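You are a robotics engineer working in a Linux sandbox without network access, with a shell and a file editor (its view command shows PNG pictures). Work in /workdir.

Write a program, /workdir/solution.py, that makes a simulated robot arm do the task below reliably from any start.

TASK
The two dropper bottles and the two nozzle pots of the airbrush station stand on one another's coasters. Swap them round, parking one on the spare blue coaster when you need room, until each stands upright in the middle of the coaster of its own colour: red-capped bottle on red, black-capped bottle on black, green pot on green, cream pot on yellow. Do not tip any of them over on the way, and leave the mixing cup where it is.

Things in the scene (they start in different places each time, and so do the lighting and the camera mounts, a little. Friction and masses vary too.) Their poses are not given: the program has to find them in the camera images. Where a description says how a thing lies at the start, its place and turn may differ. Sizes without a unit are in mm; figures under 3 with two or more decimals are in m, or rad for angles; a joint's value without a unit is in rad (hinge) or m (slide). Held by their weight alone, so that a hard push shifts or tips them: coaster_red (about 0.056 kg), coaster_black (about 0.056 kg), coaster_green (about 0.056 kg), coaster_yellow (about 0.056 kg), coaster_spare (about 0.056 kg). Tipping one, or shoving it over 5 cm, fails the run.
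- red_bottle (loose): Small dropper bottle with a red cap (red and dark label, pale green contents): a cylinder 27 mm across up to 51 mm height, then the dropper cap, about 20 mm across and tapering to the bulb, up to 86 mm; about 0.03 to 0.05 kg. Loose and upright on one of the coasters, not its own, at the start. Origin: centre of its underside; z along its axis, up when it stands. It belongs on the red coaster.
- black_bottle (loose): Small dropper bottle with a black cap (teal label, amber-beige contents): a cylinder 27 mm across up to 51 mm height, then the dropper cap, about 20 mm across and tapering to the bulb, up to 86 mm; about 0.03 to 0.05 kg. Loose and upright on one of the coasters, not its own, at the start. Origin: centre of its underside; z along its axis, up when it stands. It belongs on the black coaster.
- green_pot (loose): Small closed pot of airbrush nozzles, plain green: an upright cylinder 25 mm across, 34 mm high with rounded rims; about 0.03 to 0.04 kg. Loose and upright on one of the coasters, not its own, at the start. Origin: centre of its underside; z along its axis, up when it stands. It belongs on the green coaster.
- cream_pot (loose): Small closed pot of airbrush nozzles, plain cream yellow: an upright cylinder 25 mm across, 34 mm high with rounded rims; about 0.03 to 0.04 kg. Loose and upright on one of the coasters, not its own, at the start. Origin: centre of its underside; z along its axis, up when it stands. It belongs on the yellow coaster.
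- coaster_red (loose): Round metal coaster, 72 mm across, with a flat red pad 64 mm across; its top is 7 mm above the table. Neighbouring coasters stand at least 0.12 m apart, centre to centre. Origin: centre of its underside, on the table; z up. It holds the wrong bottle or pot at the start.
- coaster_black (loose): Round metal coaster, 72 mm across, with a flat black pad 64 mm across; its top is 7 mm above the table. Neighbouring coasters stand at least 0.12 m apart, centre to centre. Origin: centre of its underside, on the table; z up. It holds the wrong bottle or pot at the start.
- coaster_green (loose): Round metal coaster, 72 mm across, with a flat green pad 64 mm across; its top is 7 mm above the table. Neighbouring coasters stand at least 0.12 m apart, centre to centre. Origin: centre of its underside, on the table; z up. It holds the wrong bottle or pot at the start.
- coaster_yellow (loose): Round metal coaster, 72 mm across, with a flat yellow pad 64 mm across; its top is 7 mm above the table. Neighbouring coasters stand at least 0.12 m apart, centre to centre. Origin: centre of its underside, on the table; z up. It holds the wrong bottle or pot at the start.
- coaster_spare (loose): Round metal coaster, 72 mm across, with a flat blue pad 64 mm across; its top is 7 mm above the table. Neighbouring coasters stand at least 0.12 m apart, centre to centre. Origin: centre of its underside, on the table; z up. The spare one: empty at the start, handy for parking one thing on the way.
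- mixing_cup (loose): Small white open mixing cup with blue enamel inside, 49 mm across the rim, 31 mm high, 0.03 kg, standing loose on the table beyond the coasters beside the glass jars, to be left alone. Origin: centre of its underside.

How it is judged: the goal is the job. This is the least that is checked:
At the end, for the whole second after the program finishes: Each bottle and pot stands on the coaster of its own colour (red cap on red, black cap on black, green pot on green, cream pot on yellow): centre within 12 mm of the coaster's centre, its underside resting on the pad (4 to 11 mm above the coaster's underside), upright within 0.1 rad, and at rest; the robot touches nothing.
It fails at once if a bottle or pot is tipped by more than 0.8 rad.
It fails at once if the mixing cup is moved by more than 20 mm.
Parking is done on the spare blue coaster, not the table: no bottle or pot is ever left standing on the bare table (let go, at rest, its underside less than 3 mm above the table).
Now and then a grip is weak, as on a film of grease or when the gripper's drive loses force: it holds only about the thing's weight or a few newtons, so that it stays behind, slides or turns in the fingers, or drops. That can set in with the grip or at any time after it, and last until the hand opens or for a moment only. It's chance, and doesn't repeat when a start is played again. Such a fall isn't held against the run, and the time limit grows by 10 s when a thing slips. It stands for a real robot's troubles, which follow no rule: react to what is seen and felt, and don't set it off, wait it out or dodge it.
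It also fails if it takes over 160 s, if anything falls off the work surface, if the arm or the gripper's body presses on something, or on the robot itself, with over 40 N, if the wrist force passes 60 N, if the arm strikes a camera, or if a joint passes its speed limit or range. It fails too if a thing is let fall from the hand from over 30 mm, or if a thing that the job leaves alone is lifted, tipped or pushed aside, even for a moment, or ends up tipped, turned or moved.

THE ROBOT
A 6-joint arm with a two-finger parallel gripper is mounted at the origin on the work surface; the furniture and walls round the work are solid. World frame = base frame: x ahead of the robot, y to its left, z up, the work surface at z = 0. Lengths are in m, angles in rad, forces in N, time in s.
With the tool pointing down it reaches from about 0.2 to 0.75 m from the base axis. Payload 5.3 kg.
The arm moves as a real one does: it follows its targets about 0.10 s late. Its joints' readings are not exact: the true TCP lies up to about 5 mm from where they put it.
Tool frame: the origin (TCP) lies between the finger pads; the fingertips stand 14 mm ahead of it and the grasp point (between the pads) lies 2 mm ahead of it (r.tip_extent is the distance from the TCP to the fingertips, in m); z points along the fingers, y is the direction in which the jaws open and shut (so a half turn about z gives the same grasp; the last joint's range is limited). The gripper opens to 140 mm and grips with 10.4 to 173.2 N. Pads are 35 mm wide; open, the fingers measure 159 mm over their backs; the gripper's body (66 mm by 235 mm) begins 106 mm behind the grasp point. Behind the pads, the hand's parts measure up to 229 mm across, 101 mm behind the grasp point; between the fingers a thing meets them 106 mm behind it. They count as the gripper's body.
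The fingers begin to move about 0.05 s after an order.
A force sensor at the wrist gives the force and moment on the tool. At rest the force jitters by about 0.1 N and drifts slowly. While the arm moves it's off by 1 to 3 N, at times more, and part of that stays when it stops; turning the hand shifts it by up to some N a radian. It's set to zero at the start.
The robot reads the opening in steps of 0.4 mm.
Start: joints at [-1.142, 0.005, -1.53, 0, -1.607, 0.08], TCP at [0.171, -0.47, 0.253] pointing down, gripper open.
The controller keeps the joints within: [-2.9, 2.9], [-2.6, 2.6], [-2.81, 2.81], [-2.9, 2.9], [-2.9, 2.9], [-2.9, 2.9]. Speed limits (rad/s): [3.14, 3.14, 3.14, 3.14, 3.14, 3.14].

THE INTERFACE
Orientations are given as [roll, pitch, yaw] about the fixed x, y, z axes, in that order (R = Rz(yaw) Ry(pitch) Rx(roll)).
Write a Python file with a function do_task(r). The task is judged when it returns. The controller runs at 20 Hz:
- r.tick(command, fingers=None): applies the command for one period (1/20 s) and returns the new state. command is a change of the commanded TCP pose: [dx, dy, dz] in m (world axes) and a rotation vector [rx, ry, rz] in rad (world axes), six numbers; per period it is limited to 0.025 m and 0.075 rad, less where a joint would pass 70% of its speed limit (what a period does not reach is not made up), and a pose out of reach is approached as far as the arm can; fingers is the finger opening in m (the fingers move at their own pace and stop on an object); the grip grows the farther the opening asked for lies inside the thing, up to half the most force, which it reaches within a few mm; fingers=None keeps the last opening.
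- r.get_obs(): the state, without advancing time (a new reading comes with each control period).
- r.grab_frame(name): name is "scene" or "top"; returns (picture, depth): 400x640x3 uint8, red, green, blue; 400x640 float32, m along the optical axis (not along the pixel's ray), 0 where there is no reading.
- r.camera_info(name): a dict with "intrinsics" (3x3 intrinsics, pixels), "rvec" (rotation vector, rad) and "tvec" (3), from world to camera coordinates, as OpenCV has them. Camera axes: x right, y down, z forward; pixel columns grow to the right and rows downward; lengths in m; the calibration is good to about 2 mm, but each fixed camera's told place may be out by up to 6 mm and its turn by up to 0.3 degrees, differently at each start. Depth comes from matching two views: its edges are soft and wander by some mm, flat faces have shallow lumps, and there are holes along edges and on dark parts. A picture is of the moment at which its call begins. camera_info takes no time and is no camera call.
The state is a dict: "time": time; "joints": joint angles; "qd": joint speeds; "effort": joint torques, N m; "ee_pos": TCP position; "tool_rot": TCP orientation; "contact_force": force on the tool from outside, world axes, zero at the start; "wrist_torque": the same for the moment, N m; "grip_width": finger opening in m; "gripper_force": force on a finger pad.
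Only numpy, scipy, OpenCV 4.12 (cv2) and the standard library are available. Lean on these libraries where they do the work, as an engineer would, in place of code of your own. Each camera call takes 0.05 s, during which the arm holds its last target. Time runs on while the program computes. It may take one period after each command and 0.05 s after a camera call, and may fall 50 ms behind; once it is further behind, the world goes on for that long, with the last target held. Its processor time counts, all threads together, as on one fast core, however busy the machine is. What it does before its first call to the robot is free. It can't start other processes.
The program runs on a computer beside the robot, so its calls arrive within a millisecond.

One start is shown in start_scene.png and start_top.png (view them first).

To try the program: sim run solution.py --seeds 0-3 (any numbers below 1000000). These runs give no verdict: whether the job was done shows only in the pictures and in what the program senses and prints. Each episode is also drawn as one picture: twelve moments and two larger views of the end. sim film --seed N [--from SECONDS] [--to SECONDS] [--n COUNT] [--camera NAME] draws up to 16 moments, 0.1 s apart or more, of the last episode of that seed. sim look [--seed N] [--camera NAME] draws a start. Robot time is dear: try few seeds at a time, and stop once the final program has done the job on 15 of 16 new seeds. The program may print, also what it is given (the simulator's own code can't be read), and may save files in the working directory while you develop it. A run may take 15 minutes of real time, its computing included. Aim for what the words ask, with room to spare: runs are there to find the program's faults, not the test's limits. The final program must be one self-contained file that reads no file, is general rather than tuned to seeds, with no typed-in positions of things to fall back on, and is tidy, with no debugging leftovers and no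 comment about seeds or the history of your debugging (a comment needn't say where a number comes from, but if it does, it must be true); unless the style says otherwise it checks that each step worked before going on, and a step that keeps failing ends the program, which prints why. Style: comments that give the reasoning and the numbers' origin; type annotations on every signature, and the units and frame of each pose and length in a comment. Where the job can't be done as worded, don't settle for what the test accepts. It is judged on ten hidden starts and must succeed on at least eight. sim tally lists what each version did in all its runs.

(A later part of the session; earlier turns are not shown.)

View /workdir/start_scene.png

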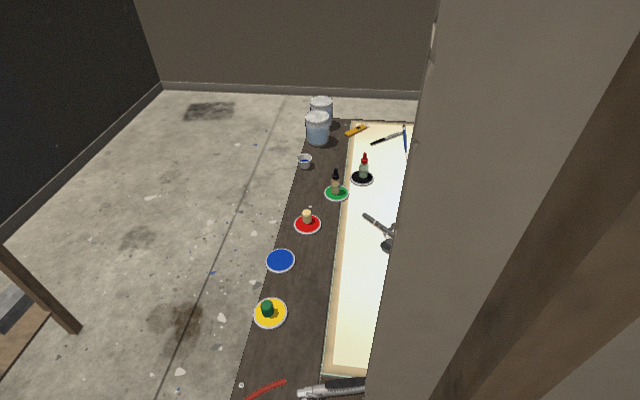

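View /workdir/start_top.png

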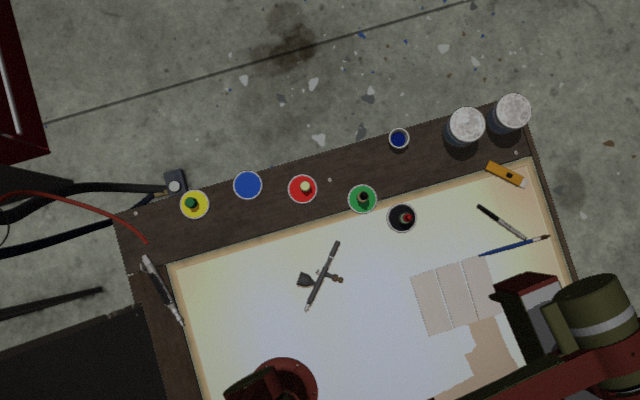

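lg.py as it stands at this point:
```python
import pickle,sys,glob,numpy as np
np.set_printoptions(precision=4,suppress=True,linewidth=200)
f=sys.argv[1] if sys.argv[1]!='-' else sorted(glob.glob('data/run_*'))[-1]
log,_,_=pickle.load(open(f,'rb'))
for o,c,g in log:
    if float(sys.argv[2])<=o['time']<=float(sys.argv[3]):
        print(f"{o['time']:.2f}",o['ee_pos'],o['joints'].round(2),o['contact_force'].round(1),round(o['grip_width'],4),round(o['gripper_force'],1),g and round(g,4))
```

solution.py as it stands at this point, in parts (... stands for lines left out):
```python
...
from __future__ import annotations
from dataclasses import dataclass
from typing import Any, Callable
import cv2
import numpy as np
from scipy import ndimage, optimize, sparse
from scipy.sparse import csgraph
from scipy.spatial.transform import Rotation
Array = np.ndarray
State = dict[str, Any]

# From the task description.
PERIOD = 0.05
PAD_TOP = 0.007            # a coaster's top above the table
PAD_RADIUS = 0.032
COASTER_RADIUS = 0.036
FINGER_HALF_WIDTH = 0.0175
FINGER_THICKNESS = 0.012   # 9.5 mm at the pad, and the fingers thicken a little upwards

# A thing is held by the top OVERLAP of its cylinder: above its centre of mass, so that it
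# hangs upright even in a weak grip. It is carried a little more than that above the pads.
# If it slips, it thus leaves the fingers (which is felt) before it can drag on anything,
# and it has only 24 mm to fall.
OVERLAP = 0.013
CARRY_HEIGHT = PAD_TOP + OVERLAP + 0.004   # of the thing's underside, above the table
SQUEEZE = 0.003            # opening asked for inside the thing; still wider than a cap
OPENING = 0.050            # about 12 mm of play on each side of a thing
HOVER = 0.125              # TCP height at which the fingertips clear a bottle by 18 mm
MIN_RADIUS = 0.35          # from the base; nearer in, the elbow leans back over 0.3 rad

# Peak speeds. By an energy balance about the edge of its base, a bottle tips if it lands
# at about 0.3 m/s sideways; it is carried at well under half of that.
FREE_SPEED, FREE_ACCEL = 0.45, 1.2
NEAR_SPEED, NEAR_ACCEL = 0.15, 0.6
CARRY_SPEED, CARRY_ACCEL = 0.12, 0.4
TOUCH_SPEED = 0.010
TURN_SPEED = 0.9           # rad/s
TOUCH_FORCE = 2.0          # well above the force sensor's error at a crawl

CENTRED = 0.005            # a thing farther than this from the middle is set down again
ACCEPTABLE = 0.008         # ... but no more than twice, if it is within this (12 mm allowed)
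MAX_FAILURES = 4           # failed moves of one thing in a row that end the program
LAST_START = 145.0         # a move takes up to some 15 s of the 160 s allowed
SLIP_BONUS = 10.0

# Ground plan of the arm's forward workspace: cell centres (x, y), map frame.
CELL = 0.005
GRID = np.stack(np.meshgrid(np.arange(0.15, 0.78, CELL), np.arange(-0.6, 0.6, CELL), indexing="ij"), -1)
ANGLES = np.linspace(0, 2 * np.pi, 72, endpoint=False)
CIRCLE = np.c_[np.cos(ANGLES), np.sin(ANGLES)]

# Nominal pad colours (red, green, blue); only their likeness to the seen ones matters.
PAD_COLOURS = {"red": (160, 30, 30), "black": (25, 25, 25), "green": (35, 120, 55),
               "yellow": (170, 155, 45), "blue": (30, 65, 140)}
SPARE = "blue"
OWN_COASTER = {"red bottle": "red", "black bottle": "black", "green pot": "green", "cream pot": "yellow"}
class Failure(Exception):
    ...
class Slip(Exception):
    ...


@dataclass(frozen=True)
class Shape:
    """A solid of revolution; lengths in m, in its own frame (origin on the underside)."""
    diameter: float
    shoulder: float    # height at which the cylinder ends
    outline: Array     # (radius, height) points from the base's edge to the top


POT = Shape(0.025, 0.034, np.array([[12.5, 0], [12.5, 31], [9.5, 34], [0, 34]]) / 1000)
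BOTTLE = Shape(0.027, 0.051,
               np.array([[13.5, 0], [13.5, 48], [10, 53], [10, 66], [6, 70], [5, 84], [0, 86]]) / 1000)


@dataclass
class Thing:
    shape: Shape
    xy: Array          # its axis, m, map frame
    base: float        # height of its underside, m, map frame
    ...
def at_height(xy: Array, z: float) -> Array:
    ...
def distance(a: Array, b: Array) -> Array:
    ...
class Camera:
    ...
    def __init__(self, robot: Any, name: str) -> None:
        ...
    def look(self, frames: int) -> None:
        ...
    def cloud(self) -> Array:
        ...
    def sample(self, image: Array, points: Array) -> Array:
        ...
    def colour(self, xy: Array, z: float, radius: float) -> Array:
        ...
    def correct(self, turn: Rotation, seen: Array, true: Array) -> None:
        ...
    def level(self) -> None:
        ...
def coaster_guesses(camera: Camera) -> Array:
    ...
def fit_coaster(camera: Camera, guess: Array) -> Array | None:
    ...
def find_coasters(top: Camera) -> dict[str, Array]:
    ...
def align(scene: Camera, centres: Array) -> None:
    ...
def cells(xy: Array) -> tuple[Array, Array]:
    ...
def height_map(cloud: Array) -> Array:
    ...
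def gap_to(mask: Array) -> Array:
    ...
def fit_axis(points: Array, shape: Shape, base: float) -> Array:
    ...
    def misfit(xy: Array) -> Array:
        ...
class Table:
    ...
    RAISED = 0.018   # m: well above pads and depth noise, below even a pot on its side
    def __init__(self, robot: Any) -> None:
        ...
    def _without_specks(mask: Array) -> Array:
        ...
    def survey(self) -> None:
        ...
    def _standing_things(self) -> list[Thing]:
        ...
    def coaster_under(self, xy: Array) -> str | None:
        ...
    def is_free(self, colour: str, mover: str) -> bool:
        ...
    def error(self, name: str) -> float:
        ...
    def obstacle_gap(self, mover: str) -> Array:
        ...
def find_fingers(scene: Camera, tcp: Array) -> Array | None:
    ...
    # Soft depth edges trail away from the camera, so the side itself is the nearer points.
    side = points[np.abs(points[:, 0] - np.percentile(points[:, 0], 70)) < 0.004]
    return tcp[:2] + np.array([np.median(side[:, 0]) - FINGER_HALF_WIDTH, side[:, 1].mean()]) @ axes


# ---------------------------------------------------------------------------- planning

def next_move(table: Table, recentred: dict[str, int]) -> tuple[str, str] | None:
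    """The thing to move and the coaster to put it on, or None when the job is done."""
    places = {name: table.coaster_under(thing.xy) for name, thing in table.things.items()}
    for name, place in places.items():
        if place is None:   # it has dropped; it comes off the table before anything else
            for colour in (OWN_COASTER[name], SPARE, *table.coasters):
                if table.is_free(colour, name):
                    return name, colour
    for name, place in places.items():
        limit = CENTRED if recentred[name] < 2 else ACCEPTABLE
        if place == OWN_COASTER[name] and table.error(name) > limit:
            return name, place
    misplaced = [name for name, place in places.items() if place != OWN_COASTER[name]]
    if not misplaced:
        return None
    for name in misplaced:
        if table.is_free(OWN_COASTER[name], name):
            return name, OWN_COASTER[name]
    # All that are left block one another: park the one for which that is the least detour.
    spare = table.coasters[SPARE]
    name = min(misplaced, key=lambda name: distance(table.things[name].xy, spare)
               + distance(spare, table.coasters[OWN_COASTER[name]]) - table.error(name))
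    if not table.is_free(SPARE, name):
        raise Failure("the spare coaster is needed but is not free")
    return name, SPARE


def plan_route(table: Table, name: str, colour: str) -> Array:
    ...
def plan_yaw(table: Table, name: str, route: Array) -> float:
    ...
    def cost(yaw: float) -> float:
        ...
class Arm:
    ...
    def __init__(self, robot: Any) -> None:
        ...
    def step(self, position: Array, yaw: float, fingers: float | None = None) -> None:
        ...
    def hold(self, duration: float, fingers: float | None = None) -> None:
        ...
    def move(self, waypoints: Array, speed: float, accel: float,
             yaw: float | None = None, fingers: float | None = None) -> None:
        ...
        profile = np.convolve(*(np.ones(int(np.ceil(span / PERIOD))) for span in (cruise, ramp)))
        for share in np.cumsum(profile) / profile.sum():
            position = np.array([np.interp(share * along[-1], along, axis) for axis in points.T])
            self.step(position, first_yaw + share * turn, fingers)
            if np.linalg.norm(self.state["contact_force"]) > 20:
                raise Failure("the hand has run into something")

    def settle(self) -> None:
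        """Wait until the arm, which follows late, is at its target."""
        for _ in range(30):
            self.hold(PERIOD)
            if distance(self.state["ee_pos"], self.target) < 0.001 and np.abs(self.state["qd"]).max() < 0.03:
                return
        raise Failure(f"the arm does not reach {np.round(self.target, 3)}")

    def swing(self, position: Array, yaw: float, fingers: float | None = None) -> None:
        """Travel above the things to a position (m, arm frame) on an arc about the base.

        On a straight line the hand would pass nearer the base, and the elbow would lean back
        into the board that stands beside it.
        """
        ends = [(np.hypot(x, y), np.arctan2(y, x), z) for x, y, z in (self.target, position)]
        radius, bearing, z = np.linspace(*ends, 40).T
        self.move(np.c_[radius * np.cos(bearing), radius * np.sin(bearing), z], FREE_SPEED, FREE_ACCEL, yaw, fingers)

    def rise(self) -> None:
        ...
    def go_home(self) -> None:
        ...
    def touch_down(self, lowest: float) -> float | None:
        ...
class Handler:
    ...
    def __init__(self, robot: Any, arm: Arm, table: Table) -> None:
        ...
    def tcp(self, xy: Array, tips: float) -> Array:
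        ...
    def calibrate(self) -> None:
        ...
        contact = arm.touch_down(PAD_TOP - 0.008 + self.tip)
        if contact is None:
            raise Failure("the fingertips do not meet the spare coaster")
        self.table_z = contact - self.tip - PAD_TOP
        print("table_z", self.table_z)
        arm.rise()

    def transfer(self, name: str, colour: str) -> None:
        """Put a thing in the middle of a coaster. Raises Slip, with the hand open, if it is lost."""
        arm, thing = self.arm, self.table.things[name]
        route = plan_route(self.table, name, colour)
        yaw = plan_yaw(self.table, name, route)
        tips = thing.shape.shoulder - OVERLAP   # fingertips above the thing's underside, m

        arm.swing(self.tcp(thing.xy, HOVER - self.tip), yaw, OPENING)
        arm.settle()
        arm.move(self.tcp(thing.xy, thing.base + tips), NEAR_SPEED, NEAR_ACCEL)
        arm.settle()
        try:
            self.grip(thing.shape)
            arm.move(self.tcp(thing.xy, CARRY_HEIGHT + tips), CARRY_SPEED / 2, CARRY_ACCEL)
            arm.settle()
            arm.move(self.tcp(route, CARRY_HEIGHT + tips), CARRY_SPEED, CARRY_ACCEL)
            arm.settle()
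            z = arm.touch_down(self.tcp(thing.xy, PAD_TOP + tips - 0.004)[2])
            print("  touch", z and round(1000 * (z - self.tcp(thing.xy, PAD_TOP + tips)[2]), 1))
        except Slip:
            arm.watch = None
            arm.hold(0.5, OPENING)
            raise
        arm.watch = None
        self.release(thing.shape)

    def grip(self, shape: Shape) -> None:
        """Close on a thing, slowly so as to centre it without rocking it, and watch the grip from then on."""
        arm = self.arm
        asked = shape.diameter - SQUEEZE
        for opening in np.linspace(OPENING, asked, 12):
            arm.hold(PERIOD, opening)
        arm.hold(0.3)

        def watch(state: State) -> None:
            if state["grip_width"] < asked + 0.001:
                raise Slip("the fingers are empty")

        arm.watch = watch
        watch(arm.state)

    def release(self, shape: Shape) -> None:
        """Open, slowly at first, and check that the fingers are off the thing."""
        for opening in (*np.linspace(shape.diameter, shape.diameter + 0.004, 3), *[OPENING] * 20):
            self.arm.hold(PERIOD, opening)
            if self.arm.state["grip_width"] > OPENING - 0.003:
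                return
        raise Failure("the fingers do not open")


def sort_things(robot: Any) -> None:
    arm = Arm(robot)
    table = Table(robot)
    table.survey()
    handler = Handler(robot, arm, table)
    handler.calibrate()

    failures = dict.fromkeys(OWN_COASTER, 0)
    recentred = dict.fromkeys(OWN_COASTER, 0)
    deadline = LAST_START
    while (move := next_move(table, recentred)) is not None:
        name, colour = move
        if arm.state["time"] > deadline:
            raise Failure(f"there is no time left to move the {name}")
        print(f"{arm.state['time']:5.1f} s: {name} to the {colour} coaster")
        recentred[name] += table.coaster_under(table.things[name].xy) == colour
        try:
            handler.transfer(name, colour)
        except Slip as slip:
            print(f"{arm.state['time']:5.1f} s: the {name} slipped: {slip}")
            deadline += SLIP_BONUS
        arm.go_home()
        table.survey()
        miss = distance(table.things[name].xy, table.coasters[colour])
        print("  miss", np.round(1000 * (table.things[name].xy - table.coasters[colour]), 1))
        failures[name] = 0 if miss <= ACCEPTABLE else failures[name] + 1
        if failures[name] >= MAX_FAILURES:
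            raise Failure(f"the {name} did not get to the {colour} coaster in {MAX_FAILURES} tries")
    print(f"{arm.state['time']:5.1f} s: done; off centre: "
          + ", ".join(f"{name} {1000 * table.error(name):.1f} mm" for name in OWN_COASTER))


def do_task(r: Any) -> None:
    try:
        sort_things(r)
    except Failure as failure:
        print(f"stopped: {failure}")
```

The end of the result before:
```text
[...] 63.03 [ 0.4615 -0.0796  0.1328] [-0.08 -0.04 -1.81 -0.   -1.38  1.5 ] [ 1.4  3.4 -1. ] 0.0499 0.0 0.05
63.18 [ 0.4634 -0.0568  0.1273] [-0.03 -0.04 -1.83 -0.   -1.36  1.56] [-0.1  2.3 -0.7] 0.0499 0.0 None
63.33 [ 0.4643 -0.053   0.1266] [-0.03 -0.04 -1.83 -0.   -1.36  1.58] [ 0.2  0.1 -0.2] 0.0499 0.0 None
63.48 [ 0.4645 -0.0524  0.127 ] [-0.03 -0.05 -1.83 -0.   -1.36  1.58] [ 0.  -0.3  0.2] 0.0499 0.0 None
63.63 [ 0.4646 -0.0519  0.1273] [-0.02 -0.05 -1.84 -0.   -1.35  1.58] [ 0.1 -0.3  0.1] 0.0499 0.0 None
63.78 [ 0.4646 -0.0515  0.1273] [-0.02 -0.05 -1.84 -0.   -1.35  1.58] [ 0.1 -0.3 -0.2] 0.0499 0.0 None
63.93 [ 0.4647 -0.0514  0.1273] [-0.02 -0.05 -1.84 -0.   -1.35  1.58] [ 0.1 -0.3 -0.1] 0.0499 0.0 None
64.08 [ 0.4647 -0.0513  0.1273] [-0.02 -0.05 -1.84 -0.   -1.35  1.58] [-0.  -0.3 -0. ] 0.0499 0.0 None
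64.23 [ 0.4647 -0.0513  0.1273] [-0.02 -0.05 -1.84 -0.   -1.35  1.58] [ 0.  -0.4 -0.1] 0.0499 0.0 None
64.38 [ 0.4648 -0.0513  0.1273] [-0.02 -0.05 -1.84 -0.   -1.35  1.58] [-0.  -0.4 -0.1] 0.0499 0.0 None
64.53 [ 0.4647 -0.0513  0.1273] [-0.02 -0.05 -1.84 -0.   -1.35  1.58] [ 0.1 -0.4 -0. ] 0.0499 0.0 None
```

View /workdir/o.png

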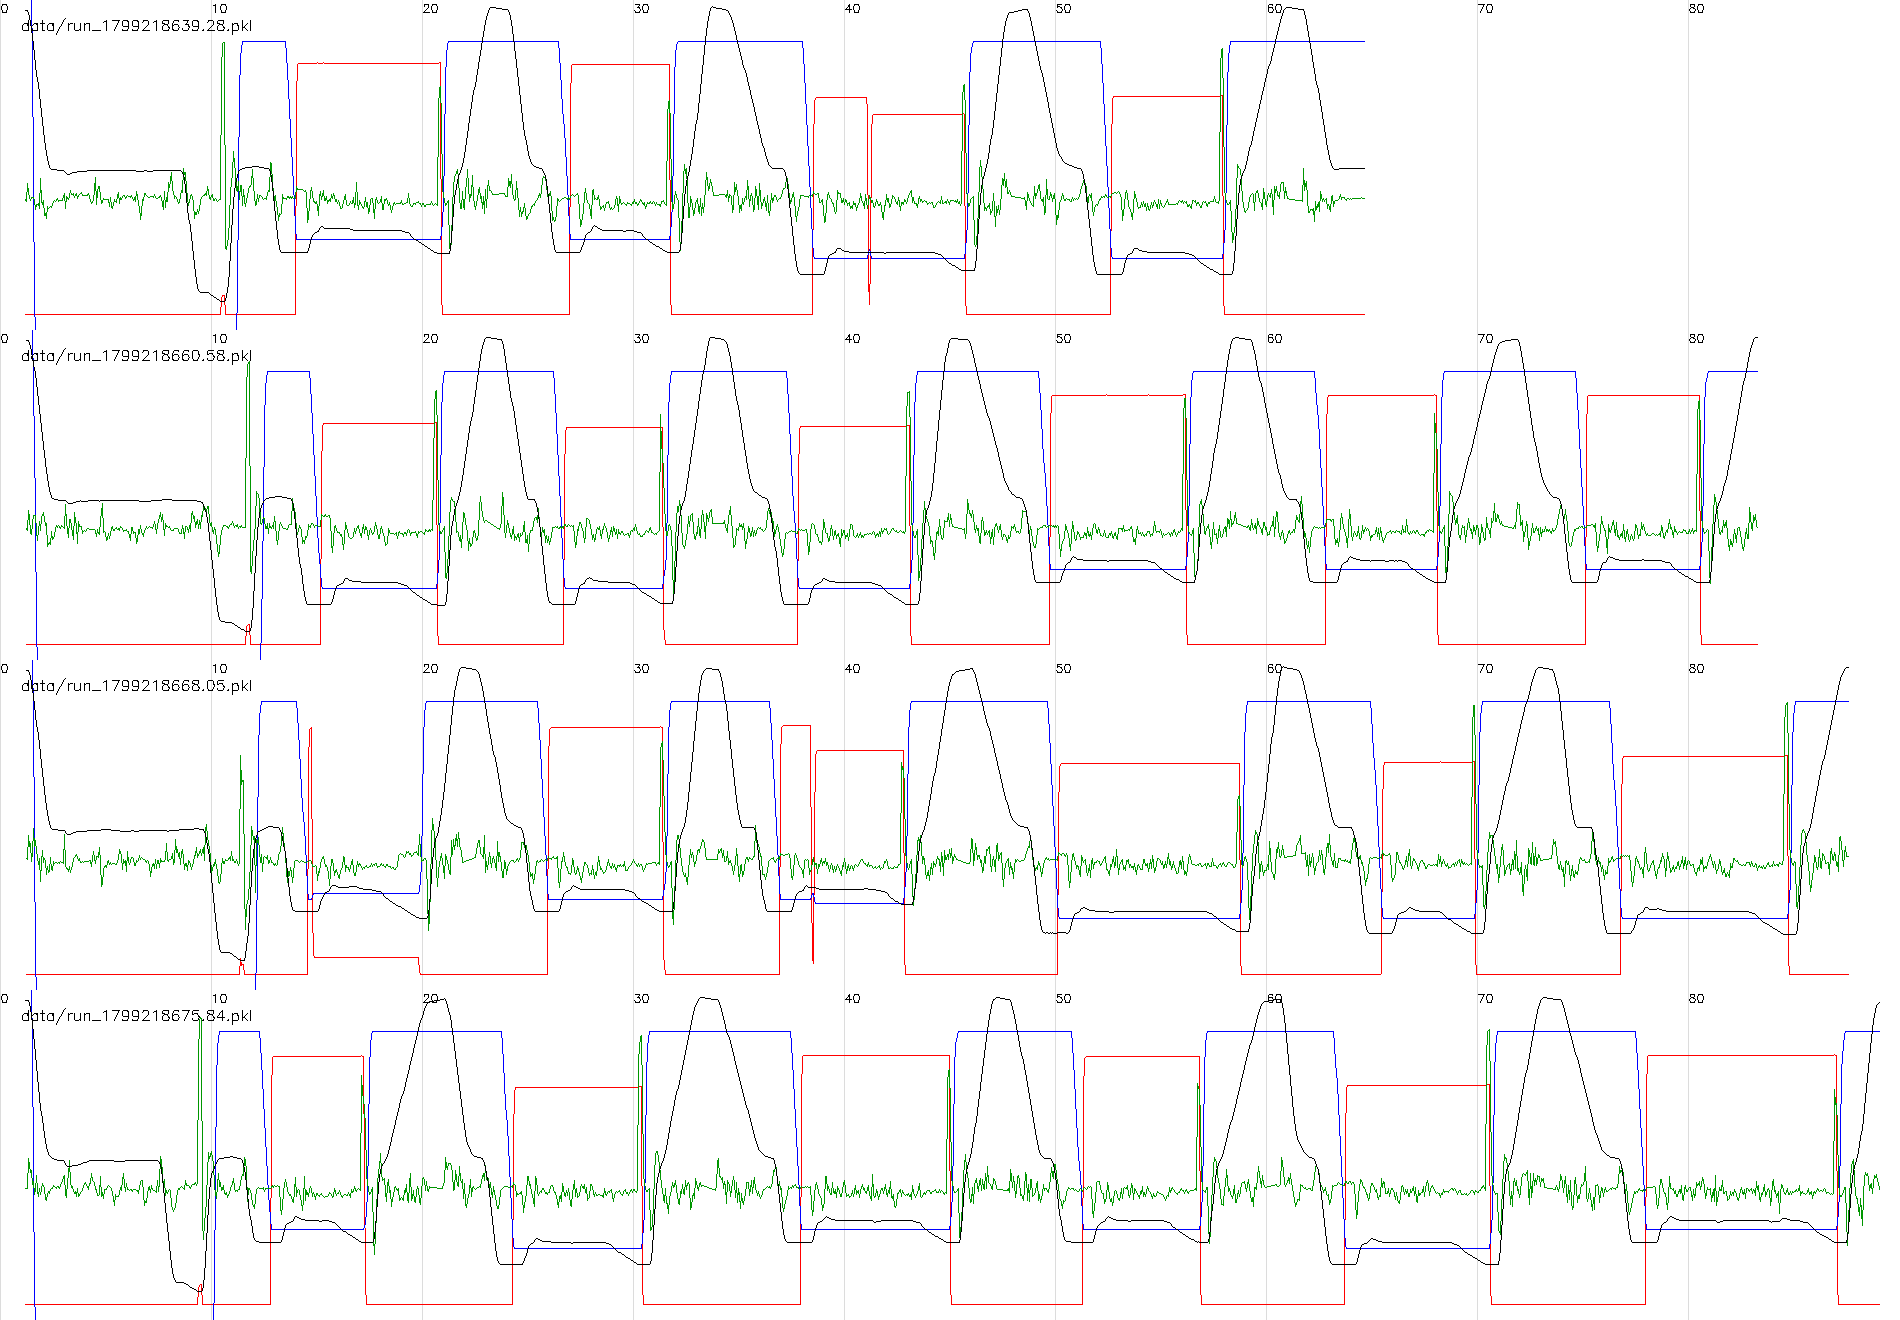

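```bash
cd /workdir; python3 lg.py data/run_1799218639.28.pkl 40.9 41.5;echo;  python3 lg.py data/run_1799218668.05.pkl 14.3 15.9;echo; python3 lg.py data/run_1799218668.05.pkl 18.4 20.2;echo; python3 lg.py data/run_1799218668.05.pkl 38.1 38.7; echo; python3 lg.py data/run_1799218668.05.pkl 30.9 31.9
```

```text
40.94 [0.3915 0.0616 0.0612] [ 0.26 -0.19 -2.1  -0.   -1.23  1.76] [ 0.1  0.1 -0.8] 0.0236 69.0 None
40.99 [0.3914 0.0556 0.0611] [ 0.24 -0.19 -2.1  -0.   -1.23  1.74] [0.2 0.2 0.3] 0.0236 69.0 None
41.04 [0.3914 0.0496 0.0611] [ 0.23 -0.19 -2.1  -0.   -1.23  1.73] [-0.8 -0.5 -0.3] 0.0236 69.0 None
41.09 [0.3914 0.0436 0.0611] [ 0.21 -0.19 -2.11 -0.   -1.23  1.71] [-0.2  0.5 -0.8] 0.0236 64.9 None
41.14 [0.3914 0.0376 0.0611] [ 0.2  -0.19 -2.11 -0.   -1.23  1.7 ] [-0.   0.3 -0.3] 0.0244 11.4 None
41.19 [0.3914 0.0316 0.0611] [ 0.18 -0.2  -2.11 -0.   -1.23  1.68] [-0.7 -0.   0.2] 0.0248 3.0 None
41.24 [0.3913 0.0256 0.0611] [ 0.17 -0.2  -2.11 -0.   -1.23  1.67] [-0.1 -0.3  0. ] 0.0244 15.9 None
41.29 [0.3913 0.0196 0.0611] [ 0.15 -0.2  -2.11 -0.   -1.23  1.65] [-0.3 -0.5 -0.3] 0.0236 58.2 None
41.34 [0.3913 0.0136 0.0611] [ 0.14 -0.2  -2.11 -0.   -1.23  1.64] [ 0.1  0.1 -0.2] 0.0236 62.9 None
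41.39 [0.3913 0.0076 0.0612] [ 0.12 -0.2  -2.11 -0.   -1.23  1.62] [-0.5 -0.1 -0.6] 0.0236 63.5 None
41.44 [0.3912 0.0017 0.0611] [ 0.11 -0.2  -2.11 -0.   -1.23  1.61] [-0.1 -0.4 -0.7] 0.0236 63.6 None
41.49 [ 0.3912 -0.0044  0.0611] [ 0.09 -0.2  -2.11 -0.   -1.23  1.59] [-0.  -0.1 -0.6] 0.0236 63.6 None

14.30 [ 0.3945 -0.2938  0.0619] [-0.56  0.06 -1.86  0.   -1.22  0.14] [-0.1  0.1 -0.2] 0.0395 0.0 0.0358
14.35 [ 0.3945 -0.2938  0.0618] [-0.56  0.06 -1.86  0.   -1.22  0.14] [-0.1 -0.1 -0.3] 0.0372 0.0 0.0335
14.40 [ 0.3945 -0.2938  0.0618] [-0.56  0.06 -1.86  0.   -1.22  0.14] [-0.1  0.  -0.3] 0.0348 0.0 0.0311
14.45 [ 0.3945 -0.2938  0.0618] [-0.56  0.06 -1.86  0.   -1.22  0.14] [-0.2  0.1 -0.3] 0.0325 0.0 0.0287
14.50 [ 0.3945 -0.2938  0.0618] [-0.56  0.06 -1.86  0.   -1.22  0.14] [-0.1  0.1 -0.3] 0.0302 0.0 0.0264
14.55 [ 0.3945 -0.2938  0.0618] [-0.56  0.06 -1.86  0.   -1.22  0.14] [-0.2  0.  -0.3] 0.0275 0.0 0.024
14.60 [ 0.3945 -0.2938  0.0618] [-0.56  0.06 -1.86  0.   -1.22  0.14] [-0.2  0.1 -0.3] 0.0259 67.0 None
14.65 [ 0.3945 -0.2938  0.0618] [-0.56  0.06 -1.86  0.   -1.22  0.14] [-0.2 -0.  -0.2] 0.0259 77.6 None
14.70 [ 0.3945 -0.2938  0.0618] [-0.56  0.06 -1.86  0.   -1.22  0.14] [-0.3  0.  -0.2] 0.0259 78.3 None
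14.75 [ 0.3945 -0.2938  0.0618] [-0.56  0.06 -1.86  0.   -1.22  0.14] [-0.2  0.1 -0.3] 0.0259 78.4 None
14.80 [ 0.3945 -0.2938  0.0618] [-0.56  0.06 -1.86  0.   -1.22  0.14] [-0.2 -0.  -0.6] 0.0263 20.4 None
14.85 [ 0.3945 -0.2938  0.0618] [-0.56  0.06 -1.86  0.   -1.22  0.14] [-0.3  0.1 -0.6] 0.0267 6.4 None
14.90 [ 0.3945 -0.2938  0.0618] [-0.56  0.06 -1.86  0.   -1.22  0.14] [-0.3 -0.  -0.7] 0.0267 5.4 None
14.95 [ 0.3945 -0.2938  0.0618] [-0.56  0.06 -1.86  0.   -1.22  0.14] [-0.2  0.1 -0.6] 0.0267 5.3 None
15.00 [ 0.3945 -0.2938  0.0618] [-0.56  0.06 -1.86  0.   -1.22  0.14] [-0.3  0.1 -0.6] 0.0267 5.3 None
15.05 [ 0.3944 -0.2937  0.0618] [-0.56  0.06 -1.86  0.   -1.22  0.14] [ 0.3 -0.7 -1.7] 0.0267 5.3 None
15.10 [ 0.3933 -0.293   0.0627] [-0.56  0.06 -1.86  0.   -1.22  0.14] [-0.4  0.1 -1. ] 0.0267 5.3 None
15.15 [ 0.3925 -0.2925  0.0647] [-0.56  0.06 -1.86  0.   -1.23  0.14] [-0.2  0.5 -1.1] 0.0267 5.3 None
15.20 [ 0.3925 -0.2925  0.0679] [-0.56  0.06 -1.85  0.   -1.24  0.14] [-0.4  0.1 -0.4] 0.0267 5.3 None
15.25 [ 0.393  -0.2928  0.0712] [-0.56  0.06 -1.85  0.   -1.24  0.14] [-0.6 -0.1 -0.2] 0.0267 5.3 None
15.30 [ 0.3935 -0.2932  0.0739] [-0.56  0.05 -1.85  0.   -1.25  0.14] [-0.2 -0.5  0.1] 0.0267 5.3 None
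15.35 [ 0.3939 -0.2934  0.0757] [-0.56  0.05 -1.84  0.   -1.25  0.14] [ 0.1  0.1 -0.2] 0.0267 5.3 None
15.40 [ 0.3941 -0.2935  0.0766] [-0.56  0.05 -1.84  0.   -1.25  0.14] [ 0.   0.1 -0.6] 0.0267 5.3 None
15.45 [ 0.3942 -0.2936  0.0772] [-0.56  0.05 -1.84  0.   -1.25  0.14] [-0.3 -0.2 -0.6] 0.0267 5.3 None
15.50 [ 0.3943 -0.2936  0.0776] [-0.56  0.05 -1.84  0.   -1.25  0.14] [ 0.1 -0.  -0.8] 0.0267 5.3 None
15.55 [ 0.3943 -0.2937  0.0779] [-0.56  0.05 -1.84  0.   -1.25  0.14] [-0.2  0.1 -1.1] 0.0267 5.3 None
15.60 [ 0.3948 -0.2939  0.0785] [-0.56  0.05 -1.84  0.   -1.25  0.14] [-0.7  0.6 -2.1] 0.0267 5.3 None
15.65 [ 0.3961 -0.2948  0.0799] [-0.56  0.05 -1.84  0.   -1.25  0.14] [-0.4  0.9 -1.1] 0.0267 5.3 None
15.70 [ 0.3987 -0.2963  0.0817] [-0.56  0.05 -1.83 -0.   -1.25  0.14] [ 0.   0.1 -0.2] 0.0267 5.3 None
15.75 [ 0.4019 -0.298   0.0826] [-0.56  0.06 -1.82 -0.   -1.25  0.14] [-0.8  0.  -0.1] 0.0267 5.3 None
15.80 [ 0.4058 -0.2998  0.0827] [-0.56  0.07 -1.81 -0.   -1.25  0.14] [-0.7  0.3 -0.6] 0.0267 5.3 None
15.85 [ 0.4105 -0.3018  0.0825] [-0.55  0.08 -1.8  -0.   -1.25  0.14] [-1.   0.3 -1.3] 0.0267 5.3 None
15.90 [ 0.4156 -0.3042  0.082 ] [-0.55  0.1  -1.78 -0.   -1.26  0.15] [-0.5  0.3 -0.9] 0.0267 5.3 None

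18.40 [ 0.5109 -0.3859  0.0711] [-0.58  0.41 -1.42 -0.   -1.31  0.12] [-0.1 -0.2 -0.6] 0.0267 5.3 None
18.45 [ 0.5109 -0.3858  0.0706] [-0.58  0.41 -1.42 -0.   -1.3   0.12] [ 0.1 -0.  -0.7] 0.0267 5.3 None
18.50 [ 0.5109 -0.3858  0.07  ] [-0.58  0.41 -1.42 -0.   -1.3   0.12] [ 0.2 -0.2 -0.6] 0.0267 5.3 None
18.55 [ 0.5109 -0.3858  0.0694] [-0.58  0.41 -1.42 -0.   -1.3   0.12] [ 0.3 -0.  -0.8] 0.0267 5.3 None
18.60 [ 0.5109 -0.3858  0.0689] [-0.58  0.41 -1.43 -0.   -1.3   0.12] [ 0.1  0.  -0.7] 0.0267 5.3 None
18.65 [ 0.5109 -0.3858  0.0684] [-0.58  0.42 -1.43 -0.   -1.3   0.12] [ 0.   0.1 -0.7] 0.0267 5.3 None
18.70 [ 0.5108 -0.3858  0.0679] [-0.58  0.42 -1.43 -0.   -1.3   0.12] [-0.2  0.3 -0.9] 0.0267 5.3 None
18.75 [ 0.5109 -0.3858  0.0674] [-0.58  0.42 -1.43 -0.   -1.3   0.12] [-0.2  0.1 -0.9] 0.0267 5.3 None
18.80 [ 0.5109 -0.3858  0.0669] [-0.58  0.42 -1.43 -0.   -1.3   0.12] [-0.1  0.1 -0.7] 0.0267 5.3 None
18.85 [ 0.5109 -0.3858  0.0663] [-0.58  0.42 -1.43 -0.   -1.3   0.12] [-0.1  0.  -0.7] 0.0267 5.3 None
18.90 [ 0.5109 -0.3858  0.0659] [-0.58  0.42 -1.43 -0.   -1.3   0.12] [-0.1  0.1  0.2] 0.0267 5.3 None
18.95 [ 0.5109 -0.3858  0.0654] [-0.58  0.42 -1.43 -0.   -1.29  0.12] [-0.1  0.   0.3] 0.0267 5.3 None
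19.00 [ 0.5109 -0.3859  0.065 ] [-0.58  0.42 -1.43 -0.   -1.29  0.12] [-0.2 -0.1  0.2] 0.0267 5.3 None
19.05 [ 0.5109 -0.3859  0.0645] [-0.58  0.42 -1.43 -0.   -1.29  0.12] [-0.2 -0.1  0.3] 0.0267 5.3 None
19.10 [ 0.5109 -0.3859  0.0639] [-0.58  0.42 -1.43 -0.   -1.29  0.12] [-0.2 -0.1  0.2] 0.0267 5.3 None
19.15 [ 0.5109 -0.3859  0.0634] [-0.58  0.42 -1.43 -0.   -1.29  0.12] [-0.1 -0.1  0. ] 0.0267 5.3 None
19.20 [ 0.5109 -0.3858  0.0629] [-0.58  0.42 -1.43 -0.   -1.29  0.12] [-0.  -0.3  0.1] 0.0267 5.3 None
19.25 [ 0.5109 -0.3858  0.0624] [-0.58  0.42 -1.43 -0.   -1.29  0.12] [-0.2 -0.3  0.5] 0.0267 5.3 None
19.30 [ 0.5109 -0.3858  0.0619] [-0.58  0.42 -1.43 -0.   -1.29  0.12] [-0.1 -0.1  0.4] 0.0267 5.3 None
19.35 [ 0.5109 -0.3858  0.0614] [-0.58  0.42 -1.43 -0.   -1.29  0.12] [-0.4 -0.3  0.5] 0.0267 5.3 None
19.40 [ 0.5109 -0.3858  0.0609] [-0.58  0.42 -1.43 -0.   -1.29  0.12] [-0.1 -0.5  0.3] 0.0267 5.3 None
19.45 [ 0.5109 -0.3858  0.0603] [-0.58  0.42 -1.44 -0.   -1.29  0.12] [-0.3 -0.2  0.4] 0.0267 5.3 None
19.50 [ 0.5109 -0.3858  0.0598] [-0.58  0.42 -1.44 -0.   -1.28  0.12] [-0.1 -0.4  0.1] 0.0267 5.3 None
19.55 [ 0.5109 -0.3858  0.0593] [-0.58  0.42 -1.44 -0.   -1.28  0.12] [ 0.2 -0.2  0.2] 0.0267 5.3 None
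19.60 [ 0.5109 -0.3858  0.0588] [-0.58  0.42 -1.44 -0.   -1.28  0.12] [-0.2 -0.3  0.3] 0.0267 5.3 None
19.65 [ 0.5109 -0.3858  0.0583] [-0.58  0.42 -1.44 -0.   -1.28  0.12] [ 0.  -0.2  0.4] 0.0267 5.3 None
19.70 [ 0.5109 -0.3858  0.0578] [-0.58  0.42 -1.44 -0.   -1.28  0.12] [ 0.2 -0.1  0.4] 0.0267 5.3 None
19.75 [ 0.5109 -0.3858  0.0573] [-0.58  0.42 -1.44 -0.   -1.28  0.12] [-0.1 -0.2  0.5] 0.0267 5.3 None
19.80 [ 0.5109 -0.3858  0.0568] [-0.58  0.42 -1.44 -0.   -1.28  0.12] [ 0.1 -0.4  0.2] 0.0267 5.3 0.027
19.85 [ 0.5109 -0.3858  0.0567] [-0.58  0.42 -1.44 -0.   -1.28  0.12] [-0.4 -0.5  1.8] 0.0271 0.9 0.029
19.90 [ 0.511  -0.3859  0.0567] [-0.58  0.42 -1.44 -0.   -1.28  0.12] [-0.2 -0.2  0.4] 0.0283 0.0 0.031
19.95 [ 0.511  -0.3859  0.0566] [-0.58  0.42 -1.44 -0.   -1.28  0.12] [-0.3  0.  -0.3] 0.0302 0.0 0.05
20.00 [ 0.511  -0.3859  0.0566] [-0.58  0.42 -1.44 -0.   -1.28  0.12] [-0.3  0.3 -0.2] 0.0372 0.0 0.05
20.05 [ 0.511  -0.3859  0.0566] [-0.58  0.42 -1.44 -0.   -1.28  0.12] [-0.1  0.1 -0.2] 0.0453 0.0 0.05
20.10 [ 0.511  -0.3859  0.0566] [-0.58  0.42 -1.44 -0.   -1.28  0.12] [ 0.1 -0.  -0. ] 0.0484 0.0 0.05
20.15 [ 0.511  -0.3859  0.0566] [-0.58  0.42 -1.44 -0.   -1.28  0.12] [-0.1 -0.  -0. ] 0.0495 0.0 None
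20.20 [ 0.511  -0.3859  0.0566] [-0.58  0.42 -1.44 -0.   -1.28  0.12] [-0.   0.2 -0.2] 0.0499 0.0 None

38.14 [ 0.5108 -0.3836  0.0819] [-0.58  0.4  -1.42 -0.   -1.32  1.02] [ 1.3 -1.4 -0.1] 0.0259 79.2 None
38.19 [ 0.5085 -0.3803  0.0821] [-0.58  0.39 -1.43 -0.   -1.32  1.02] [ 1.4 -1.6 -0.2] 0.0259 79.2 None
38.24 [ 0.5053 -0.3758  0.0817] [-0.58  0.38 -1.44 -0.   -1.32  1.03] [-1.1  0.1 -0.1] 0.0259 79.2 None
38.29 [ 0.5024 -0.3709  0.0811] [-0.57  0.37 -1.46 -0.   -1.32  1.03] [ 0.1 -0.5 -0.2] 0.0259 79.2 None
38.34 [ 0.4997 -0.3657  0.0808] [-0.57  0.36 -1.47 -0.   -1.31  1.03] [-0.5  0.3 -1.2] 0.0259 79.2 None
38.39 [ 0.497  -0.3603  0.0807] [-0.56  0.35 -1.49 -0.   -1.31  1.04] [-0.4  0.2 -0.9] 0.0259 79.2 None
38.44 [ 0.4944 -0.3549  0.0808] [-0.56  0.33 -1.51 -0.   -1.3   1.04] [-0.7  0.1 -0.9] 0.0263 27.3 None
38.49 [ 0.4921 -0.3494  0.0808] [-0.55  0.32 -1.52 -0.   -1.3   1.05] [-0.  -0.3 -0.2] 0.0267 5.3 None
38.54 [ 0.49   -0.3439  0.0809] [-0.54  0.31 -1.54 -0.   -1.3   1.06] [ 0.1 -0.8  0.1] 0.0267 3.5 None
38.59 [ 0.4883 -0.3383  0.0808] [-0.54  0.3  -1.55 -0.   -1.29  1.06] [-0.  -0.6 -0.6] 0.0259 47.0 None
38.64 [ 0.487  -0.3327  0.0805] [-0.53  0.29 -1.57 -0.   -1.29  1.07] [-0.4 -1.  -0.4] 0.0255 69.0 None
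38.69 [ 0.4862 -0.3268  0.0803] [-0.52  0.28 -1.58 -0.   -1.29  1.08] [ 0.  -0.2 -0.4] 0.0255 70.9 None

30.90 [ 0.3949 -0.2915  0.0653] [-0.55  0.06 -1.86 -0.   -1.22  1.35] [ 0.1 -0.2 -0.4] 0.0259 78.6 None
30.95 [ 0.3949 -0.2915  0.0648] [-0.55  0.06 -1.86 -0.   -1.22  1.35] [ 0.1 -0.1 -0.3] 0.0259 78.6 None
31.00 [ 0.3949 -0.2914  0.0643] [-0.55  0.06 -1.86 -0.   -1.22  1.35] [-0.  -0.5 -0.3] 0.0259 78.6 None
31.05 [ 0.3951 -0.2911  0.0638] [-0.55  0.06 -1.86  0.   -1.22  1.35] [ 0.3 -0.2 -0.3] 0.0259 78.6 None
31.10 [ 0.3951 -0.291   0.0632] [-0.55  0.06 -1.86  0.   -1.22  1.35] [ 0.3 -0.1 -0.6] 0.0259 78.6 None
31.15 [ 0.3951 -0.291   0.0627] [-0.55  0.06 -1.87  0.   -1.22  1.35] [ 0.3 -0.2 -0.4] 0.0259 78.6 None
31.20 [ 0.3951 -0.291   0.0622] [-0.55  0.06 -1.87  0.   -1.22  1.35] [ 0.1 -0.  -0.3] 0.0259 78.6 None
31.25 [ 0.3951 -0.291   0.0617] [-0.55  0.06 -1.87  0.   -1.22  1.35] [-0.  -0.1 -0.5] 0.0259 78.6 None
31.30 [ 0.3952 -0.2911  0.0616] [-0.55  0.06 -1.87  0.   -1.22  1.35] [-1.2  1.1  8.1] 0.0259 78.7 None
31.35 [ 0.3953 -0.2912  0.0616] [-0.55  0.06 -1.87  0.   -1.22  1.35] [-1.   0.6  8.6] 0.0259 78.6 None
31.40 [ 0.3953 -0.2912  0.0616] [-0.55  0.06 -1.87  0.   -1.22  1.35] [-1.1  0.9  8.8] 0.0259 78.6 0.027
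31.45 [ 0.3954 -0.2912  0.0616] [-0.55  0.06 -1.87  0.   -1.22  1.35] [-0.1  0.4  6.1] 0.0267 5.9 0.029
31.50 [ 0.3954 -0.2912  0.0615] [-0.55  0.06 -1.87  0.   -1.22  1.35] [ 0.9 -0.5  0.6] 0.0283 0.0 0.031
31.55 [ 0.3953 -0.2912  0.0615] [-0.55  0.06 -1.87  0.   -1.22  1.35] [ 0.1 -0.  -0.1] 0.0302 0.0 0.05
31.60 [ 0.3953 -0.2912  0.0615] [-0.55  0.06 -1.87  0.   -1.22  1.35] [-0.2 -0.1 -0.5] 0.0372 0.0 0.05
31.65 [ 0.3953 -0.2912  0.0615] [-0.55  0.06 -1.87  0.   -1.22  1.35] [-0.4  0.1 -0.7] 0.0453 0.0 0.05
31.70 [ 0.3953 -0.2911  0.0615] [-0.55  0.06 -1.87  0.   -1.22  1.35] [-0.2  0.  -0.6] 0.0484 0.0 0.05
31.75 [ 0.3953 -0.2911  0.0615] [-0.55  0.06 -1.87  0.   -1.22  1.35] [ 0.  -0.2 -0.4] 0.0495 0.0 None
31.80 [ 0.3953 -0.2912  0.0615] [-0.55  0.06 -1.87  0.   -1.22  1.35] [ 0.  -0.3 -0.3] 0.0499 0.0 None
31.85 [ 0.3942 -0.2905  0.0619] [-0.55  0.06 -1.87  0.   -1.22  1.35] [ 1.  -0.7 -4.2] 0.0499 0.0 None
31.90 [ 0.3924 -0.2893  0.0654] [-0.55  0.06 -1.86  0.   -1.23  1.35] [-0.6  0.7 -5. ] 0.0499 0.0 None
```

```bash
cd /workdir; python3 - <<'E'
t=open('solution.py').read()
a=t.index("    def settle(self)");b=t.index("    def swing(")
t=t[:a]+'''    def settle(self) -> None:
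        """Wait for the arm, which follows late; joint friction may leave it a mm or two short."""
        for _ in range(16):
            self.hold(PERIOD)
            if distance(self.state["ee_pos"], self.target) < 0.001 and np.abs(self.state["qd"]).max() < 0.03:
                return
        if distance(self.state["ee_pos"], self.target) > 0.004:
            raise Failure(f"the arm does not reach {np.round(self.target, 3)}")

'''+t[b:]
a=t.index("    def transfer(self");b=t.index("def do_task(")
t=t[:a]+'''    def transfer(self, name: str, colour: str) -> None:
        """Put a thing in the middle of a coaster. Raises Slip, with the hand open, if it is lost."""
        arm, thing = self.arm, self.table.things[name]
        route = plan_route(self.table, name, colour)
        arm.swing(self.tcp(thing.xy, HOVER - self.tip), plan_yaw(self.table, name, route), OPENING)
        arm.settle()
        try:
            self.pick_up(thing)
            # A grip that weakens from here on may well still hold, and the bare table is no
            # place to renew it, so the hand goes on unless the thing is gone.
            arm.move(self.tcp(route, CARRY_HEIGHT + thing.shape.grip_height), CARRY_SPEED, CARRY_ACCEL)
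            arm.settle()
            self.set_down(thing.shape)
        except Slip:
            self.release(thing.shape, gently=False)
            arm.hold(0.3)   # lets it stop rocking before the fingers rise past it
            raise

    def pick_up(self, thing: Thing) -> None:
        """Grip a thing and lift it to carrying height, renewing a grip that feels weak."""
        arm, shape = self.arm, thing.shape
        on_coaster = thing.base > 0   # only there may it be let go again
        for _ in range(MAX_FAILURES):
            arm.move(self.tcp(thing.xy, thing.base + shape.grip_height), NEAR_SPEED, NEAR_ACCEL)
            arm.settle()
            self.grip(shape)
            if on_coaster and arm.state["gripper_force"] < FIRM_GRIP:
                self.release(shape)
            else:
                arm.move(self.tcp(thing.xy, CARRY_HEIGHT + shape.grip_height), CARRY_SPEED / 2, CARRY_ACCEL)
                arm.settle()
                if not on_coaster or arm.state["gripper_force"] >= FIRM_GRIP:
                    return
                self.set_down(shape)
            print(f"{arm.state['time']:5.1f} s: the grip is weak; gripping again")
        raise Failure(f"the grip was weak {MAX_FAILURES} times running")

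    def set_down(self, shape: Shape) -> None:
        """Lower the held thing onto the pad beneath it and let go.

        It may have slid down in the fingers, so the pad is felt for all the way. In a weak grip
        it slides back up and no contact is felt; 4 mm past the pad's height it is surely down.
        """
        nominal = self.table_z + PAD_TOP + shape.grip_height + self.tip
        z = self.arm.touch_down(nominal - 0.004)
        print("  touch", z and round(1000 * (z - nominal), 1))
        self.release(shape)

    def grip(self, shape: Shape) -> None:
        """Close on a thing, slowly so as to centre it without rocking it, and watch the grip from then on."""
        arm = self.arm
        asked = shape.diameter - SQUEEZE
        for opening in np.linspace(OPENING, asked, 12):
            arm.hold(PERIOD, opening)
        arm.hold(0.3)
        unloaded = 0

        def watch(state: State) -> None:
            # Empty fingers close to the opening asked for; a failing drive may just go slack.
            nonlocal unloaded
            unloaded = unloaded + 1 if state["gripper_force"] < 0.05 else 0
            if unloaded >= (1 if state["grip_width"] < asked + 0.001 else 3):
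                raise Slip

        arm.watch = watch
        watch(arm.state)

    def release(self, shape: Shape, gently: bool = True) -> None:
        """Open, if gently then slowly at first, and check that the fingers are off the thing."""
        self.arm.watch = None
        easing = shape.diameter + np.array([0, 0.002, 0.004]) if gently else []
        for opening in (*easing, *[OPENING] * 40):
            self.arm.hold(PERIOD, opening)
            if self.arm.state["grip_width"] > OPENING - 0.003:
                return
        raise Failure("the fingers do not open")


def sort_things(robot: Any) -> None:
    arm = Arm(robot)
    table = Table(robot)
    table.survey()
    handler = Handler(robot, arm, table)
    handler.calibrate()

    failures = dict.fromkeys(OWN_COASTER, 0)
    recentrings = 0
    deadline = TIME_LIMIT
    while True:
        time_left = deadline - arm.state["time"]
        move = next_move(table, CENTRED if recentrings < 3 and time_left > 30 else ACCEPTABLE)
        if move is None:
            break
        name, colour = move
        if time_left < SHORTEST_MOVE:
            raise Failure(f"there is no time left to move the {name}")
        print(f"{arm.state['time']:5.1f} s: {name} to the {colour} coaster")
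        recentrings += table.coaster_under(table.things[name].xy) == colour
        try:
            handler.transfer(name, colour)
        except Slip:
            print(f"{arm.state['time']:5.1f} s: the {name} has slipped out of the fingers")
            deadline += SLIP_BONUS
        arm.go_home()
        table.survey()
        arrived = distance(table.things[name].xy, table.coasters[colour]) <= ACCEPTABLE
        print("  miss", np.round(1000 * (table.things[name].xy - table.coasters[colour]), 1))
        failures[name] = 0 if arrived else failures[name] + 1
        if failures[name] >= MAX_FAILURES:
            raise Failure(f"the {name} did not get to the {colour} coaster in {MAX_FAILURES} tries")
    print(f"{arm.state['time']:5.1f} s: done; off centre: "
          + ", ".join(f"{name} {1000 * table.error(name):.1f} mm" for name in OWN_COASTER))


'''+t[b:]
t=t.replace('''    outline: Array     # (radius, height) points from the base's edge to the top
''','''    outline: Array     # (radius, height) points from the base's edge to the top

    @property
    def grip_height(self) -> float:
        """Height of the fingertips above the underside while it is held."""
        return self.shoulder - OVERLAP
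''')
a=t.index("CENTRED = ");b=t.index("# Ground plan")
t=t[:a]+'''CENTRED = 0.005            # a thing farther than this from the middle is set down again
ACCEPTABLE = 0.008         # the same once tries or time run short (the job allows 12 mm)
MAX_FAILURES = 4           # failures of one step in a row that end the program
SHORTEST_MOVE = 7.0        # s; no move is begun with less time left

'''+t[b:]
t=t.replace("FINGER_HALF_WIDTH = 0.0175\n","TIME_LIMIT, SLIP_BONUS = 160.0, 10.0\nFINGER_HALF_WIDTH = 0.0175\n")
t=t.replace("OPENING = 0.050 ","FIRM_GRIP = 30.0           # N; that squeeze gives 65 to 80 N, a weak grip only a few\nOPENING = 0.050 ")
a=t.index("def next_move");b=t.index("    for name in misplaced:")
t=t[:a]+'''def next_move(table: Table, tolerance: float) -> tuple[str, str] | None:
    """The thing to move and the coaster to put it on; None if all are home within the tolerance (m)."""
    places = {name: table.coaster_under(thing.xy) for name, thing in table.things.items()}
    for name, place in places.items():
        if place is None:   # it has dropped; it comes off the table before anything else
            for colour in (OWN_COASTER[name], SPARE, *table.coasters):
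                if table.is_free(colour, name):
                    return name, colour
    misplaced = [name for name, place in places.items() if place != OWN_COASTER[name]]
    if not misplaced:
        name = max(places, key=table.error)
        return (name, OWN_COASTER[name]) if table.error(name) > tolerance else None
'''+t[b:]
open('solution.py','w').write(t)
E
cat > inj.txt <<'E'
import random
_st = dict(n=0, at=None, left=0, asked=None, drops=0, grips=0)
def inject(s, c, f):
    st = _st
    if f is not None:
        if 0.02 < f < 0.0245: st.update(asked=f, n=0, at=random.randint(2, 45) if st["drops"] < 4 and random.random() < 0.7 else None)
        elif f > 0.0245: st.update(at=None, left=0)
        return f
    if st["left"]:
        st["left"] -= 1
        return st["asked"] if st["left"] == 0 else None
    if st["at"] is not None and np.hypot(c[0], c[1]) > 0.001:
        st["n"] += 1
        if st["n"] == st["at"]:
            st.update(left=2, at=None); st["drops"] += 1
            print("   INJECT", round(s.log[-1][0]["time"], 2), s.log[-1][0]["ee_pos"].round(3), np.round(np.array(c[:2]) * 20, 2))
            return st["asked"] + 0.0034
    return f
E
rm data/run_*; cat solution.py wrap.txt inj.txt > dbg.py; time sim run dbg.py --seeds 6-9
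```

```text
seed 6: ran (56.58 s, 1.93 s of it while the program computed)
  peaks (forces smoothed over 0.04 s; joint_speed as a share of its limit): {'wrist_N': 12.49, 'joint_speed': 0.51}
  printed:
    cal [[-0.3, -0.4], [1.2, 1.5], [-0.3, 0.2], [1.9, 1.2], [2.1, 1.2]] [[0.0, 0.5], [-0.8, -0.9], [1.1, 0.4], [-0.3, -0.3], [-0.0, 0.3]]
    table_z 0.0017426131191949712
     11.7 s: red bottle to the blue coaster
       INJECT 16.63 [ 0.454 -0.17   0.079] [-0.05 -0.11]
      touch 16.7
      miss [-0.1 -2.7]
     20.1 s: black bottle to the black coaster
      touch -0.5
      miss [1.  1.6]
     32.1 s: red bottle to the red coaster
      touch 0.8
      miss [ 0.6 -0.7]
     42.8 s: green pot to the blue coaster
       INJECT 50.84 [ 0.411 -0.017  0.061] [-0.   -0.12]
     51.6 s: the green pot has slipped out of the fingers
    stopped: 2 bottles and 1 pots are seen standing, not two of each
    data/run_1799218931.20.pkl
seed 7: ran (94.08 s, 2.78 s of it while the program computed)
  peaks (forces smoothed over 0.04 s; joint_speed as a share of its limit): {'wrist_N': 11.45, 'joint_speed': 0.41}
  printed:
    cal [[-2.5, -1.2], [-1.5, -2.4], [-1.3, -1.0], [0.4, -1.1], [1.8, -0.8]] [[-0.0, -0.2], [-0.3, 0.4], [0.2, -0.2], [0.3, 0.0], [-0.2, 0.0]]
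    table_z 0.002211656699326996
     11.2 s: red bottle to the blue coaster
       INJECT 16.61 [ 0.514 -0.282  0.079] [0.05 0.06]
      touch 18.1
      miss [ 0.3 -2. ]
     21.0 s: black bottle to the black coaster
      touch 0.4
      miss [ 0.8 -1.6]
     36.8 s: red bottle to the red coaster
     41.1 s: the grip is weak; gripping again
      touch -0.2
      miss [1.2 2.1]
     53.0 s: cream pot to the blue coaster
       INJECT 58.76 [ 0.494 -0.232  0.062] [ 0.08 -0.08]
     59.6 s: the cream pot has slipped out of the fingers
      miss [-20.6  16.8]
     61.5 s: green pot to the green coaster
      touch 0.3
      miss [ 0.5 -1.3]
     74.1 s: cream pot to the yellow coaster
       INJECT 79.91 [ 0.503 -0.157  0.062] [-0.03  0.11]
     80.7 s: the cream pot has slipped out of the fingers
      miss [  51.5 -217.8]
     82.8 s: cream pot to the yellow coaster
       INJECT 88.31 [ 0.487 -0.101  0.063] [-0.05  0.11]
     89.1 s: the cream pot has slipped out of the fingers
    stopped: 2 bottles and 1 pots are seen standing, not two of each
    data/run_1799218986.41.pkl
seed 8: ran (113.44 s, 2.64 s of it while the program computed)
  peaks (forces smoothed over 0.04 s; joint_speed as a share of its limit): {'wrist_N': 10.42, 'joint_speed': 0.51}
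  printed:
    cal [[0.6, -0.8], [1.9, 0.2], [1.2, 0.1], [3.3, 1.4], [2.8, 1.9]] [[0.2, 0.1], [-0.5, -0.3], [0.8, 0.4], [-0.7, -0.3], [0.2, 0.2]]
    table_z 0.0018552764124536375
     12.0 s: cream pot to the blue coaster
      touch 0.0
      miss [1. 1.]
     22.0 s: red bottle to the red coaster
       INJECT 27.58 [0.471 0.061 0.08 ] [-0.09 -0.08]
      touch 16.6
      miss [-0.5 -3. ]
     34.2 s: cream pot to the yellow coaster
       INJECT 40.72 [ 0.394 -0.081  0.061] [0.04 0.11]
     41.5 s: the cream pot has slipped out of the fingers
      miss [ -98.8 -115.9]
     43.7 s: cream pot to the yellow coaster
      touch 0.8
      miss [ 0.5 -0. ]
     56.0 s: black bottle to the blue coaster
       INJECT 62.98 [0.393 0.12  0.078] [-0.   -0.12]
     63.7 s: the black bottle has slipped out of the fingers
      miss [-49.1 330.8]
     66.1 s: black bottle to the blue coaster
       INJECT 71.79 [0.393 0.048 0.079] [-0.   -0.12]
     72.5 s: the black bottle has slipped out of the fingers
      miss [-51.4 264.9]
     74.7 s: black bottle to the blue coaster
      touch 0.9
      miss [ 0.4 -1.3]
     87.2 s: green pot to the green coaster
      touch 0.3
      miss [2.2 2.5]
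    100.8 s: black bottle to the black coaster
      touch -0.1
      miss [2.2 0.1]
    111.7 s: done; off centre: red bottle 3.7 mm, black bottle 2.2 mm, green pot 2.7 mm, cream pot 0.6 mm
    data/run_1799218992.97.pkl
seed 9: ran (32.81 s, 1.46 s of it while the program computed)
  peaks (forces smoothed over 0.04 s; joint_speed as a share of its limit): {'wrist_N': 11.97, 'joint_speed': 0.37}
  printed:
    cal [[-6.6, -4.9], [-5.2, -3.2], [-6.2, -4.2], [-5.8, -3.6], [-5.9, -4.0]] [[0.5, 0.7], [-0.8, -0.9], [0.3, 0.2], [-0.1, -0.2], [0.1, 0.3]]
    table_z 0.0016840604884531792
     10.8 s: green pot to the blue coaster
      touch 0.1
      miss [-0.2  1.5]
     20.9 s: black bottle to the black coaster
       INJECT 26.74 [0.42  0.231 0.081] [-0.04 -0.11]
     27.5 s: the black bottle has slipped out of the fingers
    stopped: 1 bottles and 2 pots are seen standing, not two of each
    data/run_1799218897.54.pkl
seed 6 drawn, picture: /workdir/pics/film_18_6.png
seed 7 drawn, picture: /workdir/pics/film_18_7.png
seed 8 drawn, picture: /workdir/pics/film_18_8.png
seed 9 drawn, picture: /workdir/pics/film_18_9.png
4 run

real	3m7.439s
user	0m0.019s
sys	0m0.024s
```

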